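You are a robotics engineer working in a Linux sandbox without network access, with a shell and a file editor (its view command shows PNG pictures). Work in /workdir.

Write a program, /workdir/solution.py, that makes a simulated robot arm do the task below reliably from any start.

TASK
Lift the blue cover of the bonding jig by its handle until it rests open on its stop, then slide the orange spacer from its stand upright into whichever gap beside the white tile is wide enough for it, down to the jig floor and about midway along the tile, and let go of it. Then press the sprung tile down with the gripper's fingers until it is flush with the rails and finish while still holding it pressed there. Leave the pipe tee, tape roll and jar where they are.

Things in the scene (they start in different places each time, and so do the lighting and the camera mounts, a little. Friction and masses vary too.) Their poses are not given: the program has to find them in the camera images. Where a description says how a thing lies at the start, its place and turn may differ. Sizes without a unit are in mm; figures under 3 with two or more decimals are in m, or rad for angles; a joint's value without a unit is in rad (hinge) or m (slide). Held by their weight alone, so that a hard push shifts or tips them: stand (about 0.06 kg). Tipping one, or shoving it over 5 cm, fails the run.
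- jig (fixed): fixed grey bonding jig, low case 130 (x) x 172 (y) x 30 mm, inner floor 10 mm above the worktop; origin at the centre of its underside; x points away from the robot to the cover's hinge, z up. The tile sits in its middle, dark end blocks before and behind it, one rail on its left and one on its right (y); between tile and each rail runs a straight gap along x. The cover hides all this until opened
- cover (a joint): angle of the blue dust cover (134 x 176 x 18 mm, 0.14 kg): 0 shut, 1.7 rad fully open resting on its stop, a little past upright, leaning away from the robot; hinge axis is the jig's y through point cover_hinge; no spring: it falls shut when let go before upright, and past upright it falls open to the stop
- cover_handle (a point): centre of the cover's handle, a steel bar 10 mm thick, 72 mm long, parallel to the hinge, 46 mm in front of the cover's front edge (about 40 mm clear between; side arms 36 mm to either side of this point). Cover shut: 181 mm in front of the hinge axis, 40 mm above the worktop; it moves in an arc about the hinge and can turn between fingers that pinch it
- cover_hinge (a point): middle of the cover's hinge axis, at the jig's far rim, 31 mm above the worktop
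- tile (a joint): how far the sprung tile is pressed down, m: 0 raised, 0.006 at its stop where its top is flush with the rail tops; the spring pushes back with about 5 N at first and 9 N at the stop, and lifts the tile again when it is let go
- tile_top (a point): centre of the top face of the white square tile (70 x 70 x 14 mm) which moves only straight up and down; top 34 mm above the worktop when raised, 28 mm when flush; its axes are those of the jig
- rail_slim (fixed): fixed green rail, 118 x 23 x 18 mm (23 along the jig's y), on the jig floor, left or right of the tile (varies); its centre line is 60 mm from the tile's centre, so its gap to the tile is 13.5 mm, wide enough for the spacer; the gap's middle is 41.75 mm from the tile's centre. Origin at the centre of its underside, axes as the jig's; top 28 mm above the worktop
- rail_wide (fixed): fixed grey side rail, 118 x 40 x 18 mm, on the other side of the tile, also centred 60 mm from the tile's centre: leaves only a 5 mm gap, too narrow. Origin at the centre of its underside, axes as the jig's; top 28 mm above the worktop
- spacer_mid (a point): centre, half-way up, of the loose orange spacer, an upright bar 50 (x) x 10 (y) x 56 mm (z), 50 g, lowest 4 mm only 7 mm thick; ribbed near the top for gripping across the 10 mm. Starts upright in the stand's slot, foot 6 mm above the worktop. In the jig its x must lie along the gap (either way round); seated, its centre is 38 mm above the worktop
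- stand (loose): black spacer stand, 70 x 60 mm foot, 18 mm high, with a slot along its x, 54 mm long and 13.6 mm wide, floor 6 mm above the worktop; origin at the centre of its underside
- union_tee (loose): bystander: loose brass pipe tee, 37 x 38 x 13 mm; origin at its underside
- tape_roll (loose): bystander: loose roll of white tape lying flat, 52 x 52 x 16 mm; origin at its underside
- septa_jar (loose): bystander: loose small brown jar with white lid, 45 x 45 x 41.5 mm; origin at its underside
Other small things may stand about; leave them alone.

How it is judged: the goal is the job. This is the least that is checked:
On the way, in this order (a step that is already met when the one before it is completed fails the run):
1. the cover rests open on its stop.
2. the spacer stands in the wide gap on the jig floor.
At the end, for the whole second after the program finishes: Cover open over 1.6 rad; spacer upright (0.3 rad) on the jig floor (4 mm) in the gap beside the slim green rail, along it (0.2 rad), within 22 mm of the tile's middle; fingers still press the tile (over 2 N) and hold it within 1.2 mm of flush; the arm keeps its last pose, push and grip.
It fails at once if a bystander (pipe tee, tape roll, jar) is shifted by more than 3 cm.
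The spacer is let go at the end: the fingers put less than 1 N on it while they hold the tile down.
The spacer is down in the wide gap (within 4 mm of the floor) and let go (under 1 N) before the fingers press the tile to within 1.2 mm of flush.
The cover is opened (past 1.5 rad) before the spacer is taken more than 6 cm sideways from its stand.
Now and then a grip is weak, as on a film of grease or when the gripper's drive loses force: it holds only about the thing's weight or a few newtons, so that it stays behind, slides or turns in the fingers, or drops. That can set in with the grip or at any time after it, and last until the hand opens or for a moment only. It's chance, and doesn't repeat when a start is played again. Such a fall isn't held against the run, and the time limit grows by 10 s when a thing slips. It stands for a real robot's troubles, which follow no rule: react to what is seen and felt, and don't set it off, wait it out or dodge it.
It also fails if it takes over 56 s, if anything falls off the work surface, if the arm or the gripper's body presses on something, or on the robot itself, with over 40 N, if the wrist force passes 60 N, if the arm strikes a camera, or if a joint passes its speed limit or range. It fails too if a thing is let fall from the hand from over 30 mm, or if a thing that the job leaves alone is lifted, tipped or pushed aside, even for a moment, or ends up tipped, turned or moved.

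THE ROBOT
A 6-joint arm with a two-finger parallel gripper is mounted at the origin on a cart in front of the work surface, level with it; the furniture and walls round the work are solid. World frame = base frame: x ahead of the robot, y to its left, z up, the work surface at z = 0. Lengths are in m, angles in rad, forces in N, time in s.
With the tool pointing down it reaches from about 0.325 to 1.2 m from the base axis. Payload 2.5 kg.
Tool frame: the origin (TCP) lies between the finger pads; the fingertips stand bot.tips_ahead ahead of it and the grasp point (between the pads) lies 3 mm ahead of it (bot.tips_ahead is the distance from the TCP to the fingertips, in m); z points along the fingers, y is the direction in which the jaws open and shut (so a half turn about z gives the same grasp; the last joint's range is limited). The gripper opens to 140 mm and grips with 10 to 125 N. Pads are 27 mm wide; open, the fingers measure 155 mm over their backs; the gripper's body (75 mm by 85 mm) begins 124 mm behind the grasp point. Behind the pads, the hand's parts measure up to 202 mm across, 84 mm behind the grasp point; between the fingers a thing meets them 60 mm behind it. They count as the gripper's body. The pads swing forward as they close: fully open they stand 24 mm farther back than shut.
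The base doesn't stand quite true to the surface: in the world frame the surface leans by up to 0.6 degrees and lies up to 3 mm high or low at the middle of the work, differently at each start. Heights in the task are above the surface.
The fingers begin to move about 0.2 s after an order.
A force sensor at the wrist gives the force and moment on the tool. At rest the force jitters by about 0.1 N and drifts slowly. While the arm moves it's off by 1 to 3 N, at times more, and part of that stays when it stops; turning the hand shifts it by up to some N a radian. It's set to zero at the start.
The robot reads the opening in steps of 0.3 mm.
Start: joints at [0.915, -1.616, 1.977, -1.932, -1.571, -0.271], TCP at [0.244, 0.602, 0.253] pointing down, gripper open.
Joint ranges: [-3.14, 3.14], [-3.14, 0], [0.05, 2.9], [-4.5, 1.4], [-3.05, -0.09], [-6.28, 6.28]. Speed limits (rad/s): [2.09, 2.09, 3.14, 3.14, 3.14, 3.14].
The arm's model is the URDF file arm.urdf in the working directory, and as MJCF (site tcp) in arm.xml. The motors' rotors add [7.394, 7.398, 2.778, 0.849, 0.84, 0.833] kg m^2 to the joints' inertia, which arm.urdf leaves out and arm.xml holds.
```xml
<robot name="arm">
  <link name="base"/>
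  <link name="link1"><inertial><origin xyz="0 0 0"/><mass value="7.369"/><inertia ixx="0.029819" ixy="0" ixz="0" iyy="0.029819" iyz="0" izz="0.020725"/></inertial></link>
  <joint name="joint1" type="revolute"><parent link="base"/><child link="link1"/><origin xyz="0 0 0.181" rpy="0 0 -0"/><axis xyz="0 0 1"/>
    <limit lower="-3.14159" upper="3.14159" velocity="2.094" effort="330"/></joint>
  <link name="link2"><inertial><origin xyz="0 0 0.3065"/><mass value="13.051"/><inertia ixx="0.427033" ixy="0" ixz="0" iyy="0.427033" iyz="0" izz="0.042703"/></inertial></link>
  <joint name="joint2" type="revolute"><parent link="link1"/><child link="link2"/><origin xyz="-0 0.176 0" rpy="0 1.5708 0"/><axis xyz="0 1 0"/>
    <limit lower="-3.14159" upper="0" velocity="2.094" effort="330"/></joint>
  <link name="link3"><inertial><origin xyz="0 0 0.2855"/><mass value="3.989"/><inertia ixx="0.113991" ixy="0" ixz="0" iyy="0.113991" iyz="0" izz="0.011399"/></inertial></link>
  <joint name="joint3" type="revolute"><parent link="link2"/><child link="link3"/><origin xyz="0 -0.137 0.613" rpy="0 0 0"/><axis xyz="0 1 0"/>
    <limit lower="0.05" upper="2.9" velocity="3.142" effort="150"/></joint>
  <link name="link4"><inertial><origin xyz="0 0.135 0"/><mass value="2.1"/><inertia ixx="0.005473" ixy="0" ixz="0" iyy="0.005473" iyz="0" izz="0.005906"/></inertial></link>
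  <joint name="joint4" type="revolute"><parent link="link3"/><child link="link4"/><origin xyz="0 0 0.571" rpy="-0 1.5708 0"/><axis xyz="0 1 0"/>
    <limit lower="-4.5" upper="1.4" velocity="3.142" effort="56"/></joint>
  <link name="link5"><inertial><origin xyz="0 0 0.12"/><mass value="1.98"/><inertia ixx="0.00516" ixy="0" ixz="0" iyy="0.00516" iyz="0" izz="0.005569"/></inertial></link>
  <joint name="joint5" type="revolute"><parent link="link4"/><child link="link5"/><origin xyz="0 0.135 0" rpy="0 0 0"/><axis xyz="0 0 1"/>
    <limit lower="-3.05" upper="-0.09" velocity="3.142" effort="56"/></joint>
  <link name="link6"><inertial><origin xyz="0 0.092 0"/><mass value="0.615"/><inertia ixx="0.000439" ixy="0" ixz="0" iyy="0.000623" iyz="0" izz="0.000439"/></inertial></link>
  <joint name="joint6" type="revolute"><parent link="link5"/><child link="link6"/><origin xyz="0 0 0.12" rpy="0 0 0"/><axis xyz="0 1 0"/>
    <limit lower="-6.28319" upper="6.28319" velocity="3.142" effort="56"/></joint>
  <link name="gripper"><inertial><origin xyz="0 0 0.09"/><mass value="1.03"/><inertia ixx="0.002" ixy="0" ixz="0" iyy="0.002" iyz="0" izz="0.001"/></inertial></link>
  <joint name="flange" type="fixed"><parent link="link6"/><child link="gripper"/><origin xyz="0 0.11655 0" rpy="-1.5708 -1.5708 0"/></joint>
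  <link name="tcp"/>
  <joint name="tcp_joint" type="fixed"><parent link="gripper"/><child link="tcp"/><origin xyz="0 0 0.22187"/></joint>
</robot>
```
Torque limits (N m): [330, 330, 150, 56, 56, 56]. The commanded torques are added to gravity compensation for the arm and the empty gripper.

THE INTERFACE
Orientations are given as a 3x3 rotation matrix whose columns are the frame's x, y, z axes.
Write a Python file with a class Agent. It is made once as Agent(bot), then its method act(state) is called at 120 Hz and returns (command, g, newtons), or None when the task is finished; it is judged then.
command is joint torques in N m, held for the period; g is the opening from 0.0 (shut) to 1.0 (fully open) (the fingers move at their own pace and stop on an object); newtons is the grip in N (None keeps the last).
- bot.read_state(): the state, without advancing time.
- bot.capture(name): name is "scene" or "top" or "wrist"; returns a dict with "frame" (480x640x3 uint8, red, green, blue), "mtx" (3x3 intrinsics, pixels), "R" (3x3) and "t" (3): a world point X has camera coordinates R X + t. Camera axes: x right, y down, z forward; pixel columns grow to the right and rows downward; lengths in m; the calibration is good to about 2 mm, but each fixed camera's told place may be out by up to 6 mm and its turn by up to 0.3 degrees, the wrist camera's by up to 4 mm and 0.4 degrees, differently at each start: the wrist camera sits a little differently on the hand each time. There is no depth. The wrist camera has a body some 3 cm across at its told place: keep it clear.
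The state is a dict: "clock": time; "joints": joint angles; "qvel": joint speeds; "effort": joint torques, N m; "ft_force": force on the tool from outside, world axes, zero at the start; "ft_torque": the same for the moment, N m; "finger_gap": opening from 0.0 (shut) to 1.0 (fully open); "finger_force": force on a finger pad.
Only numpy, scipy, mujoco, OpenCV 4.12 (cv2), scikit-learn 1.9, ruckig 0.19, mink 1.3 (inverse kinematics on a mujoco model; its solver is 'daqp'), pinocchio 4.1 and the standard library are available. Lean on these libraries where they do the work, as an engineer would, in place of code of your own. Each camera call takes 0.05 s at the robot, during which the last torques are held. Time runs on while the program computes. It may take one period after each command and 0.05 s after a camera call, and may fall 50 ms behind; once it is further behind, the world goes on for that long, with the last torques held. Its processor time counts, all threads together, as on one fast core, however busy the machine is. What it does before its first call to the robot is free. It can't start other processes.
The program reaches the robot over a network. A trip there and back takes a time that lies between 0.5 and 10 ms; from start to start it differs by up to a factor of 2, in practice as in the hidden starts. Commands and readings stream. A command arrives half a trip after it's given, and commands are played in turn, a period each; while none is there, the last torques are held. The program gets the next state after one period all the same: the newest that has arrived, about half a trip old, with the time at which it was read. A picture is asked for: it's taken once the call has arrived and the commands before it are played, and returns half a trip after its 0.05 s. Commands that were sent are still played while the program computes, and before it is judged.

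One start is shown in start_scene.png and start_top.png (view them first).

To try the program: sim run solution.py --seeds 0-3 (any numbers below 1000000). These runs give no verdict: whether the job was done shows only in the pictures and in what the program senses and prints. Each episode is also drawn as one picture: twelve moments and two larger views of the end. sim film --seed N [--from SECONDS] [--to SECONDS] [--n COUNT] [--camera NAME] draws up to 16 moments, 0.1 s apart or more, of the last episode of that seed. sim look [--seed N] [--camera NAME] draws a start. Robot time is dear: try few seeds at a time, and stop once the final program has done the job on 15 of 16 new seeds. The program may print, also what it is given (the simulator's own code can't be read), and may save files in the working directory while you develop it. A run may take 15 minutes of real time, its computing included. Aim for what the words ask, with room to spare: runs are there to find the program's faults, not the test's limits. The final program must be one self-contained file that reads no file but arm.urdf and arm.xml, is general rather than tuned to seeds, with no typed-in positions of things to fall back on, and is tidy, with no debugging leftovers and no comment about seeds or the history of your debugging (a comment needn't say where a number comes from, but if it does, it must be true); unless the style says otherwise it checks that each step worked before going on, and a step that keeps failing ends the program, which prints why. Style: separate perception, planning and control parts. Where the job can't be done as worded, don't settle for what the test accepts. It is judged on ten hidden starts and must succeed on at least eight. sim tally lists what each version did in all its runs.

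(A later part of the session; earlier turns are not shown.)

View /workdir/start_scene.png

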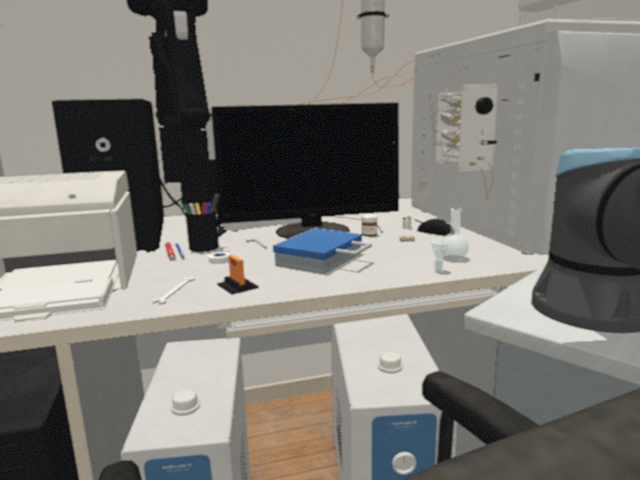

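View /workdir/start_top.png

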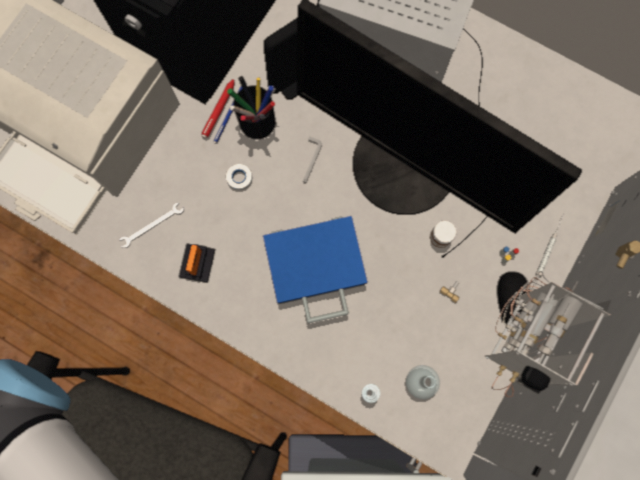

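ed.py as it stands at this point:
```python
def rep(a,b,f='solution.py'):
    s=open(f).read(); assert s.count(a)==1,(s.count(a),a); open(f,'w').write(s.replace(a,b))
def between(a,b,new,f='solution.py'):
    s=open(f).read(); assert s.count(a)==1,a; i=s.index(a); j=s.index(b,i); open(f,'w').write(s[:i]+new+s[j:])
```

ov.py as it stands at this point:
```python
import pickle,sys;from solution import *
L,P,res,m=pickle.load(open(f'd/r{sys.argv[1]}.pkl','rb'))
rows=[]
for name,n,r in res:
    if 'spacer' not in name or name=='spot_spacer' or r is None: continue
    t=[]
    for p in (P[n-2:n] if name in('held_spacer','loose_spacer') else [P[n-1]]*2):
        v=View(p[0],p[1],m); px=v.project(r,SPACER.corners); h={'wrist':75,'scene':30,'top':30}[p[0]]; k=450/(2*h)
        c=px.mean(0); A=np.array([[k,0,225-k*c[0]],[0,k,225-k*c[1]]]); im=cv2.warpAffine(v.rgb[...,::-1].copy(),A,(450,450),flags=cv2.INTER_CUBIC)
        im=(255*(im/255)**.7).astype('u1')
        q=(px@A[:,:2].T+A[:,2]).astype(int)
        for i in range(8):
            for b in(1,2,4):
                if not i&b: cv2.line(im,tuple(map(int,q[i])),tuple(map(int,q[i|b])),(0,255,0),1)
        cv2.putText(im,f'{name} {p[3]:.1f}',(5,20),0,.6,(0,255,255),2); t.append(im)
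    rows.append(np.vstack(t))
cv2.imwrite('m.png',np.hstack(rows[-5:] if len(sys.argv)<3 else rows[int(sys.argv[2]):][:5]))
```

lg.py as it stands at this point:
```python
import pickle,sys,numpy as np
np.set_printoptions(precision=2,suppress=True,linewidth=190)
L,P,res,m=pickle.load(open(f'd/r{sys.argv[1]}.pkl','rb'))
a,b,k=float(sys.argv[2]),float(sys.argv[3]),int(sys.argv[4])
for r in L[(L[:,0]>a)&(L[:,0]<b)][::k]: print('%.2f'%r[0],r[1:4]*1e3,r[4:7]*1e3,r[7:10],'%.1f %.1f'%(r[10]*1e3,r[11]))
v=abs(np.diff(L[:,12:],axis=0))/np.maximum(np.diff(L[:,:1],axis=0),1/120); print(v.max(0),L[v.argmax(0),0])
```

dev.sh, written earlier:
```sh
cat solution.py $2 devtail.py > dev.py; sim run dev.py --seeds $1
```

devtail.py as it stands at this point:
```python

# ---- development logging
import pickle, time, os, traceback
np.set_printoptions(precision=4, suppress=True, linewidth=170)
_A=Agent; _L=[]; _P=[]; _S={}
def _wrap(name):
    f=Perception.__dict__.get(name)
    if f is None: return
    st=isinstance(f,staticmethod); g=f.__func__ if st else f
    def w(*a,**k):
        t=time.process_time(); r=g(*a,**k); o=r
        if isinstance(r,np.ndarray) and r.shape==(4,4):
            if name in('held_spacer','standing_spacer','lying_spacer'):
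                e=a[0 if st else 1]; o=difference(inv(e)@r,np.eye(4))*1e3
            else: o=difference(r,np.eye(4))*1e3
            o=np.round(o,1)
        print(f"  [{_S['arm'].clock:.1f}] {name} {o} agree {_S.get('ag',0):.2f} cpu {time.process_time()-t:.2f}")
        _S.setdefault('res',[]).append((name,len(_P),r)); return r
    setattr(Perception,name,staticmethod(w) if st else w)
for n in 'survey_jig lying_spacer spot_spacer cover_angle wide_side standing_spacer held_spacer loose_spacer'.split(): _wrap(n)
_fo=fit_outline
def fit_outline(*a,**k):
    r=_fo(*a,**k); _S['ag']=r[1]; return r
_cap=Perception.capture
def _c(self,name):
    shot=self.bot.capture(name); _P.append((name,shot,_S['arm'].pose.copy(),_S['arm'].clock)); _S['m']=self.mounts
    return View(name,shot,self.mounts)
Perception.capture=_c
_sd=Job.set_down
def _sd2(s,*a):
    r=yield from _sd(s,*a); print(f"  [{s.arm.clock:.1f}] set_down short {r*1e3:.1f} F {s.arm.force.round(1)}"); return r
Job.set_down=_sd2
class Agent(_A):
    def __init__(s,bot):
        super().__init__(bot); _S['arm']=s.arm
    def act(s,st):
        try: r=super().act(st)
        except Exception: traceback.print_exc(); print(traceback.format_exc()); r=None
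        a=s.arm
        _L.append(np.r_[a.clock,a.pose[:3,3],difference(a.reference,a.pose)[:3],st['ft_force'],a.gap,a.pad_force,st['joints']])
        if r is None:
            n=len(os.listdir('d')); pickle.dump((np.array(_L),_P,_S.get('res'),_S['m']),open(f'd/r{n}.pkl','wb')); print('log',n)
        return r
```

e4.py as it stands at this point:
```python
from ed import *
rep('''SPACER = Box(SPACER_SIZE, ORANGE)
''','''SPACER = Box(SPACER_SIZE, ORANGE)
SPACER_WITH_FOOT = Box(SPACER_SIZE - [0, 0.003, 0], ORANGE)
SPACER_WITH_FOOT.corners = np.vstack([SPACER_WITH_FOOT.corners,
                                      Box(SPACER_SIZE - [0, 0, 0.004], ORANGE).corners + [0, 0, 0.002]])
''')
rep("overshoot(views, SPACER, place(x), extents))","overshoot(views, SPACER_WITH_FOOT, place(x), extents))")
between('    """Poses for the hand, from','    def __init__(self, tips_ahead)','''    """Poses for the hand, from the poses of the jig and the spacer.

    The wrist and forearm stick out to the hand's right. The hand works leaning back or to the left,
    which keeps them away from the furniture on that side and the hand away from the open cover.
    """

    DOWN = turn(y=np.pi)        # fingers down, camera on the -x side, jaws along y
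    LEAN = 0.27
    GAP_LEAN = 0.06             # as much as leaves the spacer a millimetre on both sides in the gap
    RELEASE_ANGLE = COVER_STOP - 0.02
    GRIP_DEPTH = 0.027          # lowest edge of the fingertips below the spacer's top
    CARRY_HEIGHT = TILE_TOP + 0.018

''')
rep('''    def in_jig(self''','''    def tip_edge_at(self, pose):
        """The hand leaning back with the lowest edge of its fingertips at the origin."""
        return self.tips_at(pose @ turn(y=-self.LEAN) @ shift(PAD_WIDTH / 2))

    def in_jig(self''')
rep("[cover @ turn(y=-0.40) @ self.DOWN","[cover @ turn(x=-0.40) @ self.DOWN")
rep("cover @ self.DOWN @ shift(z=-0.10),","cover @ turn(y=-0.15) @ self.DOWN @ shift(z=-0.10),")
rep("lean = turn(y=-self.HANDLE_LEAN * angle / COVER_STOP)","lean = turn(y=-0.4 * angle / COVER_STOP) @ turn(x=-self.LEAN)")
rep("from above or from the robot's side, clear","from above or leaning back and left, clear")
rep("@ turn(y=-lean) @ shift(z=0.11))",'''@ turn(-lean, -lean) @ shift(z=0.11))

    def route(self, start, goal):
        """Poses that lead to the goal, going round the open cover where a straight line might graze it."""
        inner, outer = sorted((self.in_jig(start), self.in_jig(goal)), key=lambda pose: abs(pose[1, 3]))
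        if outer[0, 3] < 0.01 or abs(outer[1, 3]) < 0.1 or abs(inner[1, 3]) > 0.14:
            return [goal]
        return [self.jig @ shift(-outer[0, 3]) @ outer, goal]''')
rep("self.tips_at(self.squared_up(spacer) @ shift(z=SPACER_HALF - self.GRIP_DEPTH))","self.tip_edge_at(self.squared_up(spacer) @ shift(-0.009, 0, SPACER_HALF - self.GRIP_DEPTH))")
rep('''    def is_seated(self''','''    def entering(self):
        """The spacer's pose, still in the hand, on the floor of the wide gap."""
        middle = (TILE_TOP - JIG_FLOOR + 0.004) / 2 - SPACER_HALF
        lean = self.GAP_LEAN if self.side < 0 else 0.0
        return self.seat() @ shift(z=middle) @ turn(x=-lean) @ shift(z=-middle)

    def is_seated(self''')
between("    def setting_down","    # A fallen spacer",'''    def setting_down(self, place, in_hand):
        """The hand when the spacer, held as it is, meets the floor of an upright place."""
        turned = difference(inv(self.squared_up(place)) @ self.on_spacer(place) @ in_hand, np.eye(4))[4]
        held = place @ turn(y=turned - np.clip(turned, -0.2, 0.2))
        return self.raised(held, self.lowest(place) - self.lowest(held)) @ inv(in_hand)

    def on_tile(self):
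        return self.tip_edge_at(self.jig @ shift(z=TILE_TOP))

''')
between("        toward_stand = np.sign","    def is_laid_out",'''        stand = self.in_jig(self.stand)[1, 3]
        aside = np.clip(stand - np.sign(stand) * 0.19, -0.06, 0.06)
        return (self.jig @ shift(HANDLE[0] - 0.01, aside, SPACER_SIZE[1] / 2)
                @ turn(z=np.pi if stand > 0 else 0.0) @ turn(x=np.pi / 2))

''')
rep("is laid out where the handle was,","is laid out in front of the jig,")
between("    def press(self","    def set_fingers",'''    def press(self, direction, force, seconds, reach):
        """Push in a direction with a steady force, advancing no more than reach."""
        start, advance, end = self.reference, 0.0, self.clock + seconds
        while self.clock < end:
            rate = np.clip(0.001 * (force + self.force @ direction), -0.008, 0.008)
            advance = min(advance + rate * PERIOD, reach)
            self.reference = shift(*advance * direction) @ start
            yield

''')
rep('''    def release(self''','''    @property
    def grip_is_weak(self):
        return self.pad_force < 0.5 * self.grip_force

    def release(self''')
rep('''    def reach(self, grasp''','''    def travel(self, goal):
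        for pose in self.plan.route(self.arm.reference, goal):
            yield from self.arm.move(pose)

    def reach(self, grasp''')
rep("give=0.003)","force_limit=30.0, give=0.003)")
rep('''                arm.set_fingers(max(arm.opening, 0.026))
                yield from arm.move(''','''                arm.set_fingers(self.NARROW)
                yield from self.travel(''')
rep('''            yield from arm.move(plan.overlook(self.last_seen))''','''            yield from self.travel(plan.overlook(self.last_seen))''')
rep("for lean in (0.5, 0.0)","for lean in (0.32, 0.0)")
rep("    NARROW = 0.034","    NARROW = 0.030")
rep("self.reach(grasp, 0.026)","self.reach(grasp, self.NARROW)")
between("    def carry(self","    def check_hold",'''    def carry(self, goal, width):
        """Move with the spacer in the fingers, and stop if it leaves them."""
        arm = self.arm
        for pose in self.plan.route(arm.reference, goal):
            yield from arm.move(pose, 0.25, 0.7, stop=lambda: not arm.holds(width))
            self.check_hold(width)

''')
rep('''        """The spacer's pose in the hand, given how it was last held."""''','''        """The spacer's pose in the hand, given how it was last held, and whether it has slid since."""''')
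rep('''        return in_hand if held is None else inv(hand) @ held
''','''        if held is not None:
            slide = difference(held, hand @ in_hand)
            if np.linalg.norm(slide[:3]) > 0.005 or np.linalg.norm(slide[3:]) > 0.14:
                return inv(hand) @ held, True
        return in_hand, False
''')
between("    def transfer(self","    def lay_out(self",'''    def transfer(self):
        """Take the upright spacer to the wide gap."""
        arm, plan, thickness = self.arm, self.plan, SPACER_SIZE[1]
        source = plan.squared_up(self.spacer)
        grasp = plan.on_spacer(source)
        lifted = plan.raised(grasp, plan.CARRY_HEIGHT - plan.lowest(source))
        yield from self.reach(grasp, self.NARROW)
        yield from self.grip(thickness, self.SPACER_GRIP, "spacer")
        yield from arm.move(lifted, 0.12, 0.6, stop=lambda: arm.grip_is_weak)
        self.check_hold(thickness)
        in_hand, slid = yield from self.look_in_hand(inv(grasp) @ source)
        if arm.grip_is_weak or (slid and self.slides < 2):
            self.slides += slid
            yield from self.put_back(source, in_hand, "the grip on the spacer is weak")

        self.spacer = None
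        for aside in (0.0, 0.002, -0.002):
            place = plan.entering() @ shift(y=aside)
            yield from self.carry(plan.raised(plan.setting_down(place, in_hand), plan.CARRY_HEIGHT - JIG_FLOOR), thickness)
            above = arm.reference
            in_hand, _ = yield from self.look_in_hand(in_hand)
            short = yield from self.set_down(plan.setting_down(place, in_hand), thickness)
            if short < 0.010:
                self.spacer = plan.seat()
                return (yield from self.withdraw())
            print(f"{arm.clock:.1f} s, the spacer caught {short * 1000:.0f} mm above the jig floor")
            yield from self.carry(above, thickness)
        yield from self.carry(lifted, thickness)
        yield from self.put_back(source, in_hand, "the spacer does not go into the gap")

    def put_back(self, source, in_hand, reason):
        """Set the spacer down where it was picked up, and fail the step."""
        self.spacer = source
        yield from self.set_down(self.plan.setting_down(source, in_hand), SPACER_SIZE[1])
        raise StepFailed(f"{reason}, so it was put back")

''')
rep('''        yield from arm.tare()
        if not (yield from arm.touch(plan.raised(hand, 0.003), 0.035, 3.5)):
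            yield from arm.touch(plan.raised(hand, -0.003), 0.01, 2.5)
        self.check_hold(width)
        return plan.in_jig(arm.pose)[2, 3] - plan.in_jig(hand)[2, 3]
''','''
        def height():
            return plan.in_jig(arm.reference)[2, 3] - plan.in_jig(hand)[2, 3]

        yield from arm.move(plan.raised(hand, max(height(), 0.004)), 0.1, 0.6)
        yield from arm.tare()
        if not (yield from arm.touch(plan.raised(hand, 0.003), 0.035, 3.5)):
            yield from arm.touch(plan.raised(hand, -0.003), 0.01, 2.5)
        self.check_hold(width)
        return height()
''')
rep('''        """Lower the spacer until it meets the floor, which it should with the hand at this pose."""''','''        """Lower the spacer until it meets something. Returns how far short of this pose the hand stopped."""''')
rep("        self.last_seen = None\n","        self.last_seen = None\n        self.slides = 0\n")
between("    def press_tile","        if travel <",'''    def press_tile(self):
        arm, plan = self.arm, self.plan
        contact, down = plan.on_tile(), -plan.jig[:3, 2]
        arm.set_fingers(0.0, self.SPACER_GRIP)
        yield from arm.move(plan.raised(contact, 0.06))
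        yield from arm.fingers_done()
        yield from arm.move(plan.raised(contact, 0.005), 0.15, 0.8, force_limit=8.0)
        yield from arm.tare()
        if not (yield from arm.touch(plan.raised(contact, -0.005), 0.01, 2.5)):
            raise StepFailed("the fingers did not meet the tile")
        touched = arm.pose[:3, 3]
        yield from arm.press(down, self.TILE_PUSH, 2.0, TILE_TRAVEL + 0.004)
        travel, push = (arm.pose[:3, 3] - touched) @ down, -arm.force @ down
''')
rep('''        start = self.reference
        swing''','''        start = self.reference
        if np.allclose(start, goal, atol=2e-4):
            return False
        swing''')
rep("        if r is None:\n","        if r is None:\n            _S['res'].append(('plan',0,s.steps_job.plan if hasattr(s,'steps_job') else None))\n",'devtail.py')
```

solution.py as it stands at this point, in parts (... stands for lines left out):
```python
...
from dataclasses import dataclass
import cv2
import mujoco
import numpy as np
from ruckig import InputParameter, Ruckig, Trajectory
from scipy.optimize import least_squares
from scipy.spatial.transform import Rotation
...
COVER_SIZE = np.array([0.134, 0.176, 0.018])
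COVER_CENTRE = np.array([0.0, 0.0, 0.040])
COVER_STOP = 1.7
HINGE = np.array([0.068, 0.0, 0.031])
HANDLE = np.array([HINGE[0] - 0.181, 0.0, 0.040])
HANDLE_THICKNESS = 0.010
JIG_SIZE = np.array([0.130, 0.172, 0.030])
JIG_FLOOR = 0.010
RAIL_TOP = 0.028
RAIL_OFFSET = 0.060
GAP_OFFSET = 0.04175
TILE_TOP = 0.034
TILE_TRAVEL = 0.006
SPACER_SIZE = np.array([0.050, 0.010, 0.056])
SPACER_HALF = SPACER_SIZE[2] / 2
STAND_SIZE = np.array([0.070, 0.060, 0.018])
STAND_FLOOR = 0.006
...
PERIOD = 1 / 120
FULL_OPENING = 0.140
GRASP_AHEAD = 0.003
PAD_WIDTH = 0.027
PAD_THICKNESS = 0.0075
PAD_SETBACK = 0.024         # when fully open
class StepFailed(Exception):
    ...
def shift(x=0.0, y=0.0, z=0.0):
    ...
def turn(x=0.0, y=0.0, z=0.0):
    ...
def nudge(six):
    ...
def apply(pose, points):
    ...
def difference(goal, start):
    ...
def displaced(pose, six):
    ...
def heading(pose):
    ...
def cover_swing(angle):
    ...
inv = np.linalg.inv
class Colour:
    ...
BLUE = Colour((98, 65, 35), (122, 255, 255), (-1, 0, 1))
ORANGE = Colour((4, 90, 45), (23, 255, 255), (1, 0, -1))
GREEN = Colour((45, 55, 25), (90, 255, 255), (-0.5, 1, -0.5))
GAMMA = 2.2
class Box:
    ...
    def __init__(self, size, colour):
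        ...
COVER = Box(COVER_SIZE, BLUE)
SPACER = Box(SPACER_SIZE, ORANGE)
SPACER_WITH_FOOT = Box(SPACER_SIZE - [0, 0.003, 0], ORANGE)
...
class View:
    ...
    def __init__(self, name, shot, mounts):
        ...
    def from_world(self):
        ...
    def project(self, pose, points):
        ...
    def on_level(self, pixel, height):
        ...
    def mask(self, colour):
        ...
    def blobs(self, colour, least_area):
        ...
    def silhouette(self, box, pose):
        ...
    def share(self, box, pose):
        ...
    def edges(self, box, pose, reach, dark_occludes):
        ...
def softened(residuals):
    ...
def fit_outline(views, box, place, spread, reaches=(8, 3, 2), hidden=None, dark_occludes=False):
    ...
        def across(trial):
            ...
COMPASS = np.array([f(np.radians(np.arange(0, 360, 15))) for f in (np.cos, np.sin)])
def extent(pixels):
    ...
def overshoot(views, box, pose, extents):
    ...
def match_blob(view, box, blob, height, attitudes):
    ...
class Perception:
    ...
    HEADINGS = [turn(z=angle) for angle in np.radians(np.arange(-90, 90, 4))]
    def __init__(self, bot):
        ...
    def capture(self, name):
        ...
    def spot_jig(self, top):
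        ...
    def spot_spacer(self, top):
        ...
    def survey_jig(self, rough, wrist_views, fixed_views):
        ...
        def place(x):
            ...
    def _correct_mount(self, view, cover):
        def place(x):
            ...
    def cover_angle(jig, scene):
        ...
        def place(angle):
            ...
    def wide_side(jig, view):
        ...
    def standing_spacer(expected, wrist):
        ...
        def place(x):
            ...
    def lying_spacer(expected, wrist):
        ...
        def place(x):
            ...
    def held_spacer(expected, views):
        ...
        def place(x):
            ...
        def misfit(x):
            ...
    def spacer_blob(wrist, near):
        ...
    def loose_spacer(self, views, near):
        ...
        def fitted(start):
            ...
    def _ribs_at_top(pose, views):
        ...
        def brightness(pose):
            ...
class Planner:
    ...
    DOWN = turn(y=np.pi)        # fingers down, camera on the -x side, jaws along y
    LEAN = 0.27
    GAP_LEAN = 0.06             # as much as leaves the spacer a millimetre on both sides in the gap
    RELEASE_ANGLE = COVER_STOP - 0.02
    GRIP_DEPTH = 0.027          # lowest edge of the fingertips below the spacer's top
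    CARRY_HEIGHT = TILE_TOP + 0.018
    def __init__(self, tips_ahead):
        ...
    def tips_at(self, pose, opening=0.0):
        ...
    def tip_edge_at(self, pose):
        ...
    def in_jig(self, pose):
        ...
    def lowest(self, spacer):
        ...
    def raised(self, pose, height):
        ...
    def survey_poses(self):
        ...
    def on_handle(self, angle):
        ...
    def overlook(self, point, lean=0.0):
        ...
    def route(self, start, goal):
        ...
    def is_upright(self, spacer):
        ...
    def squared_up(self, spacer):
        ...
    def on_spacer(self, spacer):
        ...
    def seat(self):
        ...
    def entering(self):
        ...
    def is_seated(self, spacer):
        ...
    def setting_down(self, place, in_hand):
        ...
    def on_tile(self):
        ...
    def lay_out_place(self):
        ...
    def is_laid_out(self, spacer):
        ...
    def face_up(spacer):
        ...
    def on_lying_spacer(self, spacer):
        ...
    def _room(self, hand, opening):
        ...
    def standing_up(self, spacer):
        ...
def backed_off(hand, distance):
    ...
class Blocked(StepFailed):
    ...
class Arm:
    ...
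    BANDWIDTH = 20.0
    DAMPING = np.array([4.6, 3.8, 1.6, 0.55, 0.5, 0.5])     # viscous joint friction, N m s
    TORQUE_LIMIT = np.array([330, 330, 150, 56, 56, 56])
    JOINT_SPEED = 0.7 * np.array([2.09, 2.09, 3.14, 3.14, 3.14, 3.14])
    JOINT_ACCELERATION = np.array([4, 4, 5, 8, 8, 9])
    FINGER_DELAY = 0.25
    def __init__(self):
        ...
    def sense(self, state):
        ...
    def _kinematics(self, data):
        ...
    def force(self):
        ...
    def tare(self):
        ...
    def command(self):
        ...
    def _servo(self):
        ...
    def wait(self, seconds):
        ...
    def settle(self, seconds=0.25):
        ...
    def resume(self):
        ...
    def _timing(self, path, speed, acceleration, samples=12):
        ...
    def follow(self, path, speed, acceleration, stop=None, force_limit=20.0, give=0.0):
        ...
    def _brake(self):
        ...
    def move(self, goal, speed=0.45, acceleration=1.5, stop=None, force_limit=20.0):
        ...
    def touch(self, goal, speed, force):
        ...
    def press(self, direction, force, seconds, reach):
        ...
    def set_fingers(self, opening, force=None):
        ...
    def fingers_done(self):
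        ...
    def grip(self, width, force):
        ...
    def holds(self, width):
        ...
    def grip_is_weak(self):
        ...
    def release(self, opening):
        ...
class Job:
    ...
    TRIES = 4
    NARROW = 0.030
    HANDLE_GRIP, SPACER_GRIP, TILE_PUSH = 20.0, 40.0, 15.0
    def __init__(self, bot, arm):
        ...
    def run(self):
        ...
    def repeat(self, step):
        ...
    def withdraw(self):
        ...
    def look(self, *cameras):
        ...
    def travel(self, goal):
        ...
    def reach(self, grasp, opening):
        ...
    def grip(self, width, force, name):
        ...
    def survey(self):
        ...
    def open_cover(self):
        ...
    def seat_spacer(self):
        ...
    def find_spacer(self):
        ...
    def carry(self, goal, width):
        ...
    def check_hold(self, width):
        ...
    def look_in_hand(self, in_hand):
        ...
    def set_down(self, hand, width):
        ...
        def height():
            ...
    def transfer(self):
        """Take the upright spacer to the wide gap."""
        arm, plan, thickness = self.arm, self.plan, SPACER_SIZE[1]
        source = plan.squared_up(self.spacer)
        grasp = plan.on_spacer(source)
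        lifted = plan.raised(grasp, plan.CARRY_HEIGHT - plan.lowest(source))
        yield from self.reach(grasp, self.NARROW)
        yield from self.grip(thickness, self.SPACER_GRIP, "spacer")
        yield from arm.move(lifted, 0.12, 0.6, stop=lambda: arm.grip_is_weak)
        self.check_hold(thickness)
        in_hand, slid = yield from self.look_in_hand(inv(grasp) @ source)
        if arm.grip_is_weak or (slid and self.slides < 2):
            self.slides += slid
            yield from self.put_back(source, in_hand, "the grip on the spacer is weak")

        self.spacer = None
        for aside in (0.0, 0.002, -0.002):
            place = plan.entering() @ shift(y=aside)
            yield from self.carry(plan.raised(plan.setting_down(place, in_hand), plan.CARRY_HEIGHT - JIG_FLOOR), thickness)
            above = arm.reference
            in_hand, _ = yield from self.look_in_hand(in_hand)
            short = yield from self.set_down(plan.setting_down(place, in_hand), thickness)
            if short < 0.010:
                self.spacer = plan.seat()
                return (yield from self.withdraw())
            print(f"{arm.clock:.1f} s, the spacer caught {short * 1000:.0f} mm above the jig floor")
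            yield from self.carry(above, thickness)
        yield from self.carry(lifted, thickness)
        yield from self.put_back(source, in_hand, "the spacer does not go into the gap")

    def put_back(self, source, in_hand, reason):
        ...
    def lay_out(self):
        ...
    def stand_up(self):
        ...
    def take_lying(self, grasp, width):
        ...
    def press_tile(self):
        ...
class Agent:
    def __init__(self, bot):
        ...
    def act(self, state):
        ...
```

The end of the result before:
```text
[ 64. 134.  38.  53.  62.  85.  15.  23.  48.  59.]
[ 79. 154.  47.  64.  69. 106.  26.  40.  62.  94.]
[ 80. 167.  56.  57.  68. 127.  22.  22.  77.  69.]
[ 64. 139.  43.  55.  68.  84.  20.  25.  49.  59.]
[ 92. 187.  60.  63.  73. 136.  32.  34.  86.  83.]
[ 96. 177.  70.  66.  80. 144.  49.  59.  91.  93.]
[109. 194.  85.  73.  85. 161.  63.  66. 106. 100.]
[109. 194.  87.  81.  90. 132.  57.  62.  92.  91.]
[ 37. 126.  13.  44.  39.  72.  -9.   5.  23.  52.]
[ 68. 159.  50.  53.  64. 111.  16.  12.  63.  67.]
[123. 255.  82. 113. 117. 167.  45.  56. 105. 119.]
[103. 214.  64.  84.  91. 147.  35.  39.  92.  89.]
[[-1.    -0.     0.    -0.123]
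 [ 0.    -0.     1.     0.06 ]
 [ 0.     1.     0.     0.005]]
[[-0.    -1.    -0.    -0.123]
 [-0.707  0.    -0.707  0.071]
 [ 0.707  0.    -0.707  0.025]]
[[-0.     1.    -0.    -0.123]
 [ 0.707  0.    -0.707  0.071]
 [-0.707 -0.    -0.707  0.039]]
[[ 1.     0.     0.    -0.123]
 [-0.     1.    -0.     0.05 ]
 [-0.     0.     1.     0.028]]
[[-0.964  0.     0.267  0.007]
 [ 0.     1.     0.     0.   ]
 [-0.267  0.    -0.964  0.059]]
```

```bash
cd /workdir; cat > e5.py <<'E'
from ed import *
rep("        yield from arm.move(lifted, 0.12","        cut_short = yield from arm.move(lifted, 0.12")
rep("if arm.grip_is_weak or (slid","if cut_short or arm.grip_is_weak or (slid")
rep("            n=len(os.listdir('d'));","            L=np.array(_L); e=np.linalg.norm(L[:,4:7],axis=1); print('max track err %.1f at %.1f'%(e.max()*1e3,L[e.argmax(),0]))\n            n=int(time.time()*10)%100000;",'devtail.py')
E
python e5.py; sh dev.sh 26,14,15,23
```

```text
seed 26: ran (28.81 s)
  peaks (forces smoothed over 0.04 s; joint_speed as a share of its limit): {'wrist_N': 22.13, 'joint_speed': 0.7}
  printed:
      [4.9] survey_jig [543.6 -80.8  -2.   -5.2   1.2 118.2] agree 0.96 cpu 0.10
      [4.9] spot_spacer [576.7 227.   34.    0.    0.  104.7] agree 0.96 cpu 0.01
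      [12.4] cover_angle 1.699377066816998 agree 0.96 cpu 0.02
      [12.4] wide_side -1 agree 0.96 cpu 0.00
      [14.4] standing_spacer [ 1.8 -0.5 -0.  -0.6 -0.  52.5] agree 1.00 cpu 0.02
      [16.9] held_spacer [  -2.2    0.     2.3   -0.  -113.5   -0. ] agree 1.00 cpu 0.02
      [20.0] held_spacer [  -1.1    0.     0.9   -0.  -134.2    0. ] agree 1.00 cpu 0.01
      [22.0] set_down short -0.4 F [-1.2  0.5  3.9]
      [23.5] standing_spacer [-0.2 -2.4 -0.  16.1 -0.  -2.2] agree 1.00 cpu 0.05
    The tile is held down 6.1 mm with 15 N.
    Done after 27.5 s.
    max track err 1.7 at 7.5
    log 7260
seed 14: ran (27.63 s)
  peaks (forces smoothed over 0.04 s; joint_speed as a share of its limit): {'wrist_N': 21.73, 'joint_speed': 0.7}
  printed:
      [4.9] survey_jig [555.2 -60.8   0.7  -6.1  -5.  184.3] agree 0.98 cpu 0.15
      [4.9] spot_spacer [ 473.9  234.1   34.     0.     0.  -663.2] agree 0.98 cpu 0.02
      [12.4] cover_angle 1.699914635415307 agree 0.94 cpu 0.02
      [12.4] wide_side -1 agree 0.94 cpu 0.00
      [13.9] standing_spacer [ 2.3 -1.5 -0.  -6.3 -0.2 67.8] agree 1.00 cpu 0.02
      [16.5] held_spacer [ -0.2  -0.   -1.    0.  -69.8  -0. ] agree 1.00 cpu 0.02
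      [18.8] held_spacer [  -1.1    0.     0.8   -0.  -129.7    0. ] agree 1.00 cpu 0.02
      [20.8] set_down short -0.4 F [-1.6  0.5  3.7]
      [22.3] standing_spacer [ -0.9   0.2  -0.  -36.8  -0.    0.9] agree 1.00 cpu 0.04
    The tile is held down 6.1 mm with 15 N.
    Done after 26.3 s.
    max track err 1.7 at 7.5
    log 7242
seed 15: ran (31.94 s, 0.05 s of it while the program computed)
  peaks (forces smoothed over 0.04 s; joint_speed as a share of its limit): {'wrist_N': 20.66, 'joint_speed': 0.7}
  printed:
      [4.6] survey_jig [ 591.   105.6   -2.4    1.6    0.7 -176. ] agree 0.93 cpu 0.18
      [4.6] spot_spacer [654.1 250.4  34.    0.    0.  -34.9] agree 0.93 cpu 0.02
      [12.2] cover_angle 1.6808007063938764 agree 0.91 cpu 0.01
      [12.2] wide_side -1 agree 0.91 cpu 0.00
      [13.7] standing_spacer [  2.2  -0.6  -0.   -0.9   0.  -32.5] agree 1.00 cpu 0.04
      [15.6] held_spacer [  -1.2   -0.     0.7    0.  -100.4   -0. ] agree 1.00 cpu 0.01
      [17.1] set_down short -3.0 F [ 0.3 -0.2  1. ]
    17.1 s, seat_spacer: the grip on the spacer is weak, so it was put back
      [18.4] standing_spacer [-0.  -0.5 -0.  -8.  -0.   0.3] agree 1.00 cpu 0.02
      [20.8] held_spacer [  -1.5    0.     0.9   -0.  -124.6   -0. ] agree 1.00 cpu 0.02
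      [23.0] held_spacer [  -2.1    0.    -2.6    0.  -158.7    0. ] agree 1.00 cpu 0.02
      [24.9] set_down short 3.9 F [-1.2  0.1  4.3]
      [26.6] standing_spacer [ -1.1  -2.1  -0.   11.2  -0.1 -25.1] agree 1.00 cpu 0.05
    The tile is held down 6.1 mm with 15 N.
    Done after 30.6 s.
    max track err 1.8 at 7.4
    log 7461
seed 23: ran (25.41 s)
  peaks (forces smoothed over 0.04 s; joint_speed as a share of its limit): {'wrist_N': 21.59, 'joint_speed': 0.7}
  printed:
      [4.4] survey_jig [ 518.6  196.5    2.4   -8.    -1.1 -147.9] agree 0.99 cpu 0.15
      [4.4] spot_spacer [ 498.6  349.3   34.     0.     0.  -104.7] agree 0.99 cpu 0.01
      [11.9] cover_angle 1.7084423356759213 agree 0.95 cpu 0.01
      [11.9] wide_side 1 agree 0.95 cpu 0.00
      [13.1] standing_spacer [ 0.1 -0.2 -0.  -0.5 -0.  62.7] agree 1.00 cpu 0.02
      [15.6] held_spacer [ -0.1   0.   -0.8   0.  -73.8   0. ] agree 1.00 cpu 0.01
      [16.9] held_spacer [  0.5  -0.   -0.8   0.  -87.2   0. ] agree 1.00 cpu 0.02
      [18.9] set_down short -0.1 F [-0.6 -0.3  2.9]
      [20.1] standing_spacer [-0.2  0.1 -0.  -2.3 -0.   3.4] agree 1.00 cpu 0.02
    The tile is held down 6.1 mm with 15 N.
    Done after 24.1 s.
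    max track err 1.8 at 7.1
    log 7224
seed 14 drawn, picture: /workdir/pics/film_12_14.png
seed 15 drawn, picture: /workdir/pics/film_12_15.png
seed 23 drawn, picture: /workdir/pics/film_12_23.png
seed 26 drawn, picture: /workdir/pics/film_12_26.png
4 run
```

```bash
cd /workdir; python ov.py 7461; python lg.py 7461 14.6 17.4 10;  python lg.py 7260 20.8 22.8 8; python lg.py 7242 19.8 21.4 8
```

View /workdir/m.png

View /workdir/pics/film_12_26.png

```text
14.61 [653.27 249.89  61.69] [0.01 0.01 0.06] [-1.67 -1.47 -1.5 ] 30.1 0.0
14.69 [654.3  249.84  58.15] [-0.   -0.01 -0.08] [-1.62 -1.05 -0.59] 30.1 0.0
14.78 [654.39 249.86  57.77] [ 0.03 -0.04 -0.15] [-2.16 -1.17  0.07] 30.1 0.0
14.86 [654.4  249.83  57.67] [ 0.02 -0.01 -0.04] [-1.99 -1.27  0.01] 30.1 0.0
14.94 [654.42 249.81  57.61] [0.   0.01 0.02] [-1.97 -1.25 -0.06] 30.1 0.0
15.03 [654.44 249.81  57.63] [-0.02  0.02 -0.  ] [-2.06 -1.16  0.08] 20.0 0.0
15.11 [654.7  249.87  57.92] [-0.28 -0.05 -0.29] [-1.72 -1.41 -0.22] 8.3 39.8
15.19 [654.6  249.85  57.8 ] [-0.18 -0.02 -0.17] [-1.76 -1.08  0.16] 8.3 39.9
15.28 [654.43 249.82  58.07] [-0.01  0.    0.04] [-2.08 -1.   -1.2 ] 8.3 39.8
15.36 [654.29 249.82  60.64] [ 0.13 -0.   -0.53] [-1.13 -0.48  2.24] 9.5 11.3
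15.44 [654.17 249.79  60.28] [ 0.25  0.03 -0.17] [-1.65 -1.27 -0.15] 9.5 8.0
15.53 [654.24 249.8   59.82] [0.18 0.02 0.3 ] [-2.01 -1.03 -0.53] 9.5 7.9
15.61 [654.32 249.83  59.75] [ 0.1  -0.01  0.36] [-1.98 -1.   -0.39] 9.5 7.9
15.79 [654.37 249.88  60.05] [ 0.05 -0.06  0.17] [-1.96 -1.04 -0.97] 9.5 7.9
15.88 [654.39 249.82  61.06] [ 0.03 -0.    0.17] [-1.91 -0.67 -0.39] 9.5 7.9
15.96 [654.4  249.8   61.47] [0.03 0.02 0.16] [-2.08 -1.3  -0.58] 9.5 7.9
16.04 [654.38 249.78  61.47] [0.04 0.04 0.15] [-1.92 -1.12 -0.61] 9.5 7.9
16.12 [654.41 249.81  61.55] [0.01 0.01 0.07] [-1.9  -1.02 -0.52] 9.5 7.9
16.21 [654.41 249.82  61.14] [ 0.01 -0.01  0.05] [-1.79 -0.91 -0.59] 9.5 7.9
16.29 [654.42 249.79  60.59] [-0.    0.03  0.05] [-1.74 -0.98 -0.99] 9.5 7.9
16.38 [654.43 249.8   60.64] [-0.01  0.02 -0.02] [-1.81 -1.14 -0.46] 9.5 7.9
16.46 [654.43 249.82  60.11] [-0.01  0.   -0.02] [-1.68 -1.09 -0.79] 9.5 7.9
16.54 [654.43 249.82  59.25] [-0.01  0.    0.01] [-2.   -1.   -0.74] 9.5 7.9
16.62 [654.39 249.82  58.4 ] [ 0.03 -0.    0.02] [-1.94 -1.32 -0.55] 9.5 7.9
16.71 [654.43 249.82  57.6 ] [-0.01  0.   -0.01] [-1.95 -1.19  0.86] 9.5 8.0
16.79 [654.61 249.81  56.95] [-0.19  0.01 -0.19] [-1.82 -1.24  0.68] 9.8 7.9
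16.88 [654.65 249.81  56.17] [-0.24  0.02 -0.24] [-1.76 -1.41  0.85] 9.8 7.9
16.96 [654.61 249.81  55.28] [-0.19  0.02 -0.18] [-2.03 -1.62  0.81] 9.8 7.9
17.04 [654.56 249.82  54.76] [-0.14  0.   -0.13] [-1.81 -1.36  0.63] 9.8 7.9
17.12 [654.53 249.84  54.74] [-0.11 -0.01 -0.11] [-1.74 -1.32  0.67] 9.8 7.9
17.21 [654.51 249.83  54.69] [-0.09 -0.   -0.07] [-1.71 -1.39  0.52] 9.8 7.9
17.29 [654.49 249.83  54.66] [-0.07 -0.   -0.04] [-1.96 -1.21 -0.02] 12.0 0.0
17.38 [654.3  249.84  54.52] [ 0.12 -0.01  0.11] [-2.16 -1.39 -0.02] 25.5 0.0
[0.82 0.57 0.84 1.15 1.01 2.2 ] [ 2.54  2.48  2.49 12.67  2.54  3.58]
20.81 [ 546.5  -119.61   87.73] [-0.01  0.01 -0.01] [ 0.65 -0.11 -0.49] 8.3 39.9
20.88 [ 546.49 -119.62   85.39] [-0.    0.   -0.01] [ 0.41  0.23 -0.69] 8.3 39.9
20.94 [ 546.48 -119.62   83.04] [ 0.01 -0.01  0.01] [-0.29 -0.32 -0.25] 8.3 39.9
21.01 [ 546.48 -119.64   80.71] [ 0.   -0.    0.01] [ 0.15  0.04 -0.51] 8.3 39.9
21.07 [ 546.47 -119.66   78.37] [0.01 0.   0.01] [ 0.28  0.2  -0.48] 8.3 39.9
21.14 [ 546.48 -119.67   76.04] [ 0.   -0.    0.01] [ 0.2   0.69 -0.2 ] 8.3 39.9
21.21 [ 546.48 -119.67   73.72] [-0.01 -0.    0.01] [-0.03  0.35 -0.85] 8.3 39.9
21.27 [ 546.48 -119.69   71.39] [-0.01 -0.   -0.  ] [ 0.26  0.37 -0.68] 8.3 39.9
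21.34 [ 546.48 -119.71   69.07] [-0.    0.01 -0.01] [-0.24  0.65 -0.11] 8.3 39.9
21.41 [ 546.46 -119.71   66.78] [ 0.01 -0.01  0.02] [-0.15  0.05 -1.03] 8.3 39.9
21.48 [ 546.45 -119.72   65.28] [ 0.02 -0.    0.03] [-0.05  0.25 -1.34] 8.3 39.9
21.54 [ 546.48 -119.75   65.  ] [-0.01  0.02 -0.04] [-0.05  0.21 -0.59] 8.3 39.9
21.61 [ 546.49 -119.73   65.02] [-0.02  0.01 -0.07] [-0.11  0.19 -0.47] 8.3 39.9
21.68 [ 546.48 -119.72   64.7 ] [-0.01 -0.   -0.04] [ 0.07  0.33 -0.42] 8.3 39.9
21.74 [ 546.47 -119.72   63.99] [ 0.   -0.01  0.02] [ 0.17  0.07 -0.67] 8.3 39.9
21.81 [ 546.47 -119.74   63.32] [0.   0.01 0.03] [ 0.1   0.28 -0.68] 8.3 39.9
21.88 [ 546.47 -119.74   62.66] [0.   0.01 0.02] [ 0.24  0.37 -0.54] 8.3 39.9
21.94 [ 546.47 -119.73   62.01] [-0.   -0.01  0.  ] [ 0.08  0.4  -0.27] 8.3 39.9
22.01 [ 546.66 -119.86   61.61] [-0.14  0.08 -0.02] [-0.85  0.77  3.72] 8.3 40.5
22.07 [ 546.74 -119.91   61.69] [-0.22  0.12 -0.1 ] [ 0.17  0.02 -0.56] 8.3 39.9
22.14 [ 546.62 -119.83   61.68] [-0.1   0.05 -0.09] [ 0.29 -0.07 -0.25] 8.3 39.9
22.21 [ 546.53 -119.78   61.63] [-0.01 -0.   -0.05] [ 0.07  0.71 -0.35] 10.4 0.0
22.27 [ 546.52 -119.78   61.64] [ 0.01  0.   -0.06] [0.08 0.07 0.07] 23.6 0.0
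22.34 [ 546.48 -119.77   61.8 ] [-0.01 -0.   -0.01] [ 0.46  0.19 -0.98] 24.3 0.0
22.41 [ 545.81 -119.69   64.07] [-0.   -0.01  0.06] [ 0.43  0.22 -1.53] 24.3 0.0
22.48 [ 543.84 -119.45   71.05] [ 0.02 -0.03  0.  ] [ 0.07  0.19 -0.73] 24.3 0.0
22.54 [ 540.65 -119.1    82.47] [ 0.03 -0.02 -0.13] [-0.49  0.21 -1.47] 24.3 0.0
22.61 [ 536.99 -118.69   95.59] [ 0.01 -0.   -0.2 ] [-0.72  1.16 -0.6 ] 24.3 0.0
22.68 [ 533.62 -118.3   107.54] [ 0.01 -0.01 -0.16] [-1.45  0.82  0.45] 24.3 0.0
22.74 [ 531.34 -118.05  115.61] [-0.02  0.01 -0.07] [-1.04 -0.75  1.67] 24.3 0.0
[1.1  0.51 0.77 0.74 1.24 2.2 ] [ 2.82 22.57  5.33 13.22  2.79 10.95]
19.81 [560.1  -99.36  82.28] [ 0.   -0.01  0.  ] [ 0.53  0.77 -0.83] 8.3 39.5
19.88 [560.13 -99.39  79.96] [-0.01  0.01 -0.02] [ 1.19  0.67 -0.45] 8.3 39.5
19.94 [560.16 -99.41  77.64] [-0.03  0.02 -0.03] [ 0.61  0.33 -0.08] 8.3 39.5
20.01 [560.16 -99.42  75.29] [-0.01  0.01 -0.01] [ 0.54  0.3  -0.55] 8.3 39.5
20.07 [560.15 -99.42  72.93] [0.01 0.   0.01] [ 0.87  0.99 -0.6 ] 8.3 39.5
20.14 [560.17 -99.42  70.6 ] [ 0.01 -0.01  0.01] [ 0.35  0.74 -0.27] 8.3 39.5
20.21 [560.15 -99.42  68.58] [ 0.03 -0.02  0.05] [ 0.95  0.25 -0.94] 8.3 39.5
20.27 [560.19 -99.42  67.77] [ 0.   -0.03  0.  ] [ 0.55  0.44 -0.9 ] 8.3 39.5
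20.34 [560.2  -99.44  67.72] [-0.01 -0.01 -0.04] [ 0.59  0.3  -0.53] 8.3 39.5
20.41 [560.22 -99.45  67.67] [-0.03  0.   -0.05] [ 0.52  0.41 -0.29] 8.3 39.5
20.48 [560.2  -99.46  67.07] [-0.01  0.01 -0.  ] [ 0.38  0.41 -0.86] 8.3 39.5
20.54 [560.21 -99.47  66.39] [-0.01  0.02  0.01] [ 0.71  0.38 -0.49] 8.3 39.5
20.61 [560.21 -99.45  65.72] [-0.01 -0.01  0.01] [ 0.91  0.19 -0.3 ] 8.3 39.5
20.68 [560.22 -99.46  65.08] [-0.01  0.   -0.  ] [ 0.94  0.43 -0.57] 8.3 39.5
20.74 [560.23 -99.47  64.42] [-0.02 -0.   -0.01] [ 0.71  0.57 -0.87] 8.3 39.5
20.81 [560.54 -99.63  64.35] [-0.26  0.13 -0.11] [ 0.84  0.46 -0.41] 8.3 39.5
20.88 [560.44 -99.58  64.31] [-0.16  0.08 -0.08] [ 0.71  0.46 -0.37] 8.3 39.6
20.94 [560.36 -99.54  64.32] [-0.07  0.04 -0.08] [ 0.68  0.33 -0.07] 8.3 39.6
21.01 [560.31 -99.5   64.31] [-0.02  0.   -0.07] [ 0.58  0.5  -0.01] 16.3 0.0
21.07 [560.29 -99.49  64.3 ] [-0.01 -0.01 -0.06] [0.7  0.45 0.11] 24.3 0.0
21.14 [560.1  -99.5   64.91] [-0.02  0.    0.  ] [ 0.58  0.55 -1.1 ] 24.3 0.0
21.21 [558.97 -99.45  68.73] [-0.    0.01  0.03] [ 0.71  1.09 -2.43] 24.3 0.0
21.27 [556.41 -99.3   77.58] [ 0.03 -0.01 -0.05] [ 0.28  0.33 -2.09] 24.3 0.0
21.34 [552.85 -99.14  89.95] [ 0.03 -0.01 -0.17] [-0.1  -0.04 -0.51] 24.3 0.0
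[1.11 0.52 0.81 0.72 1.25 2.2 ] [13.29  5.3   5.29  5.3   2.77 10.9 ]
```

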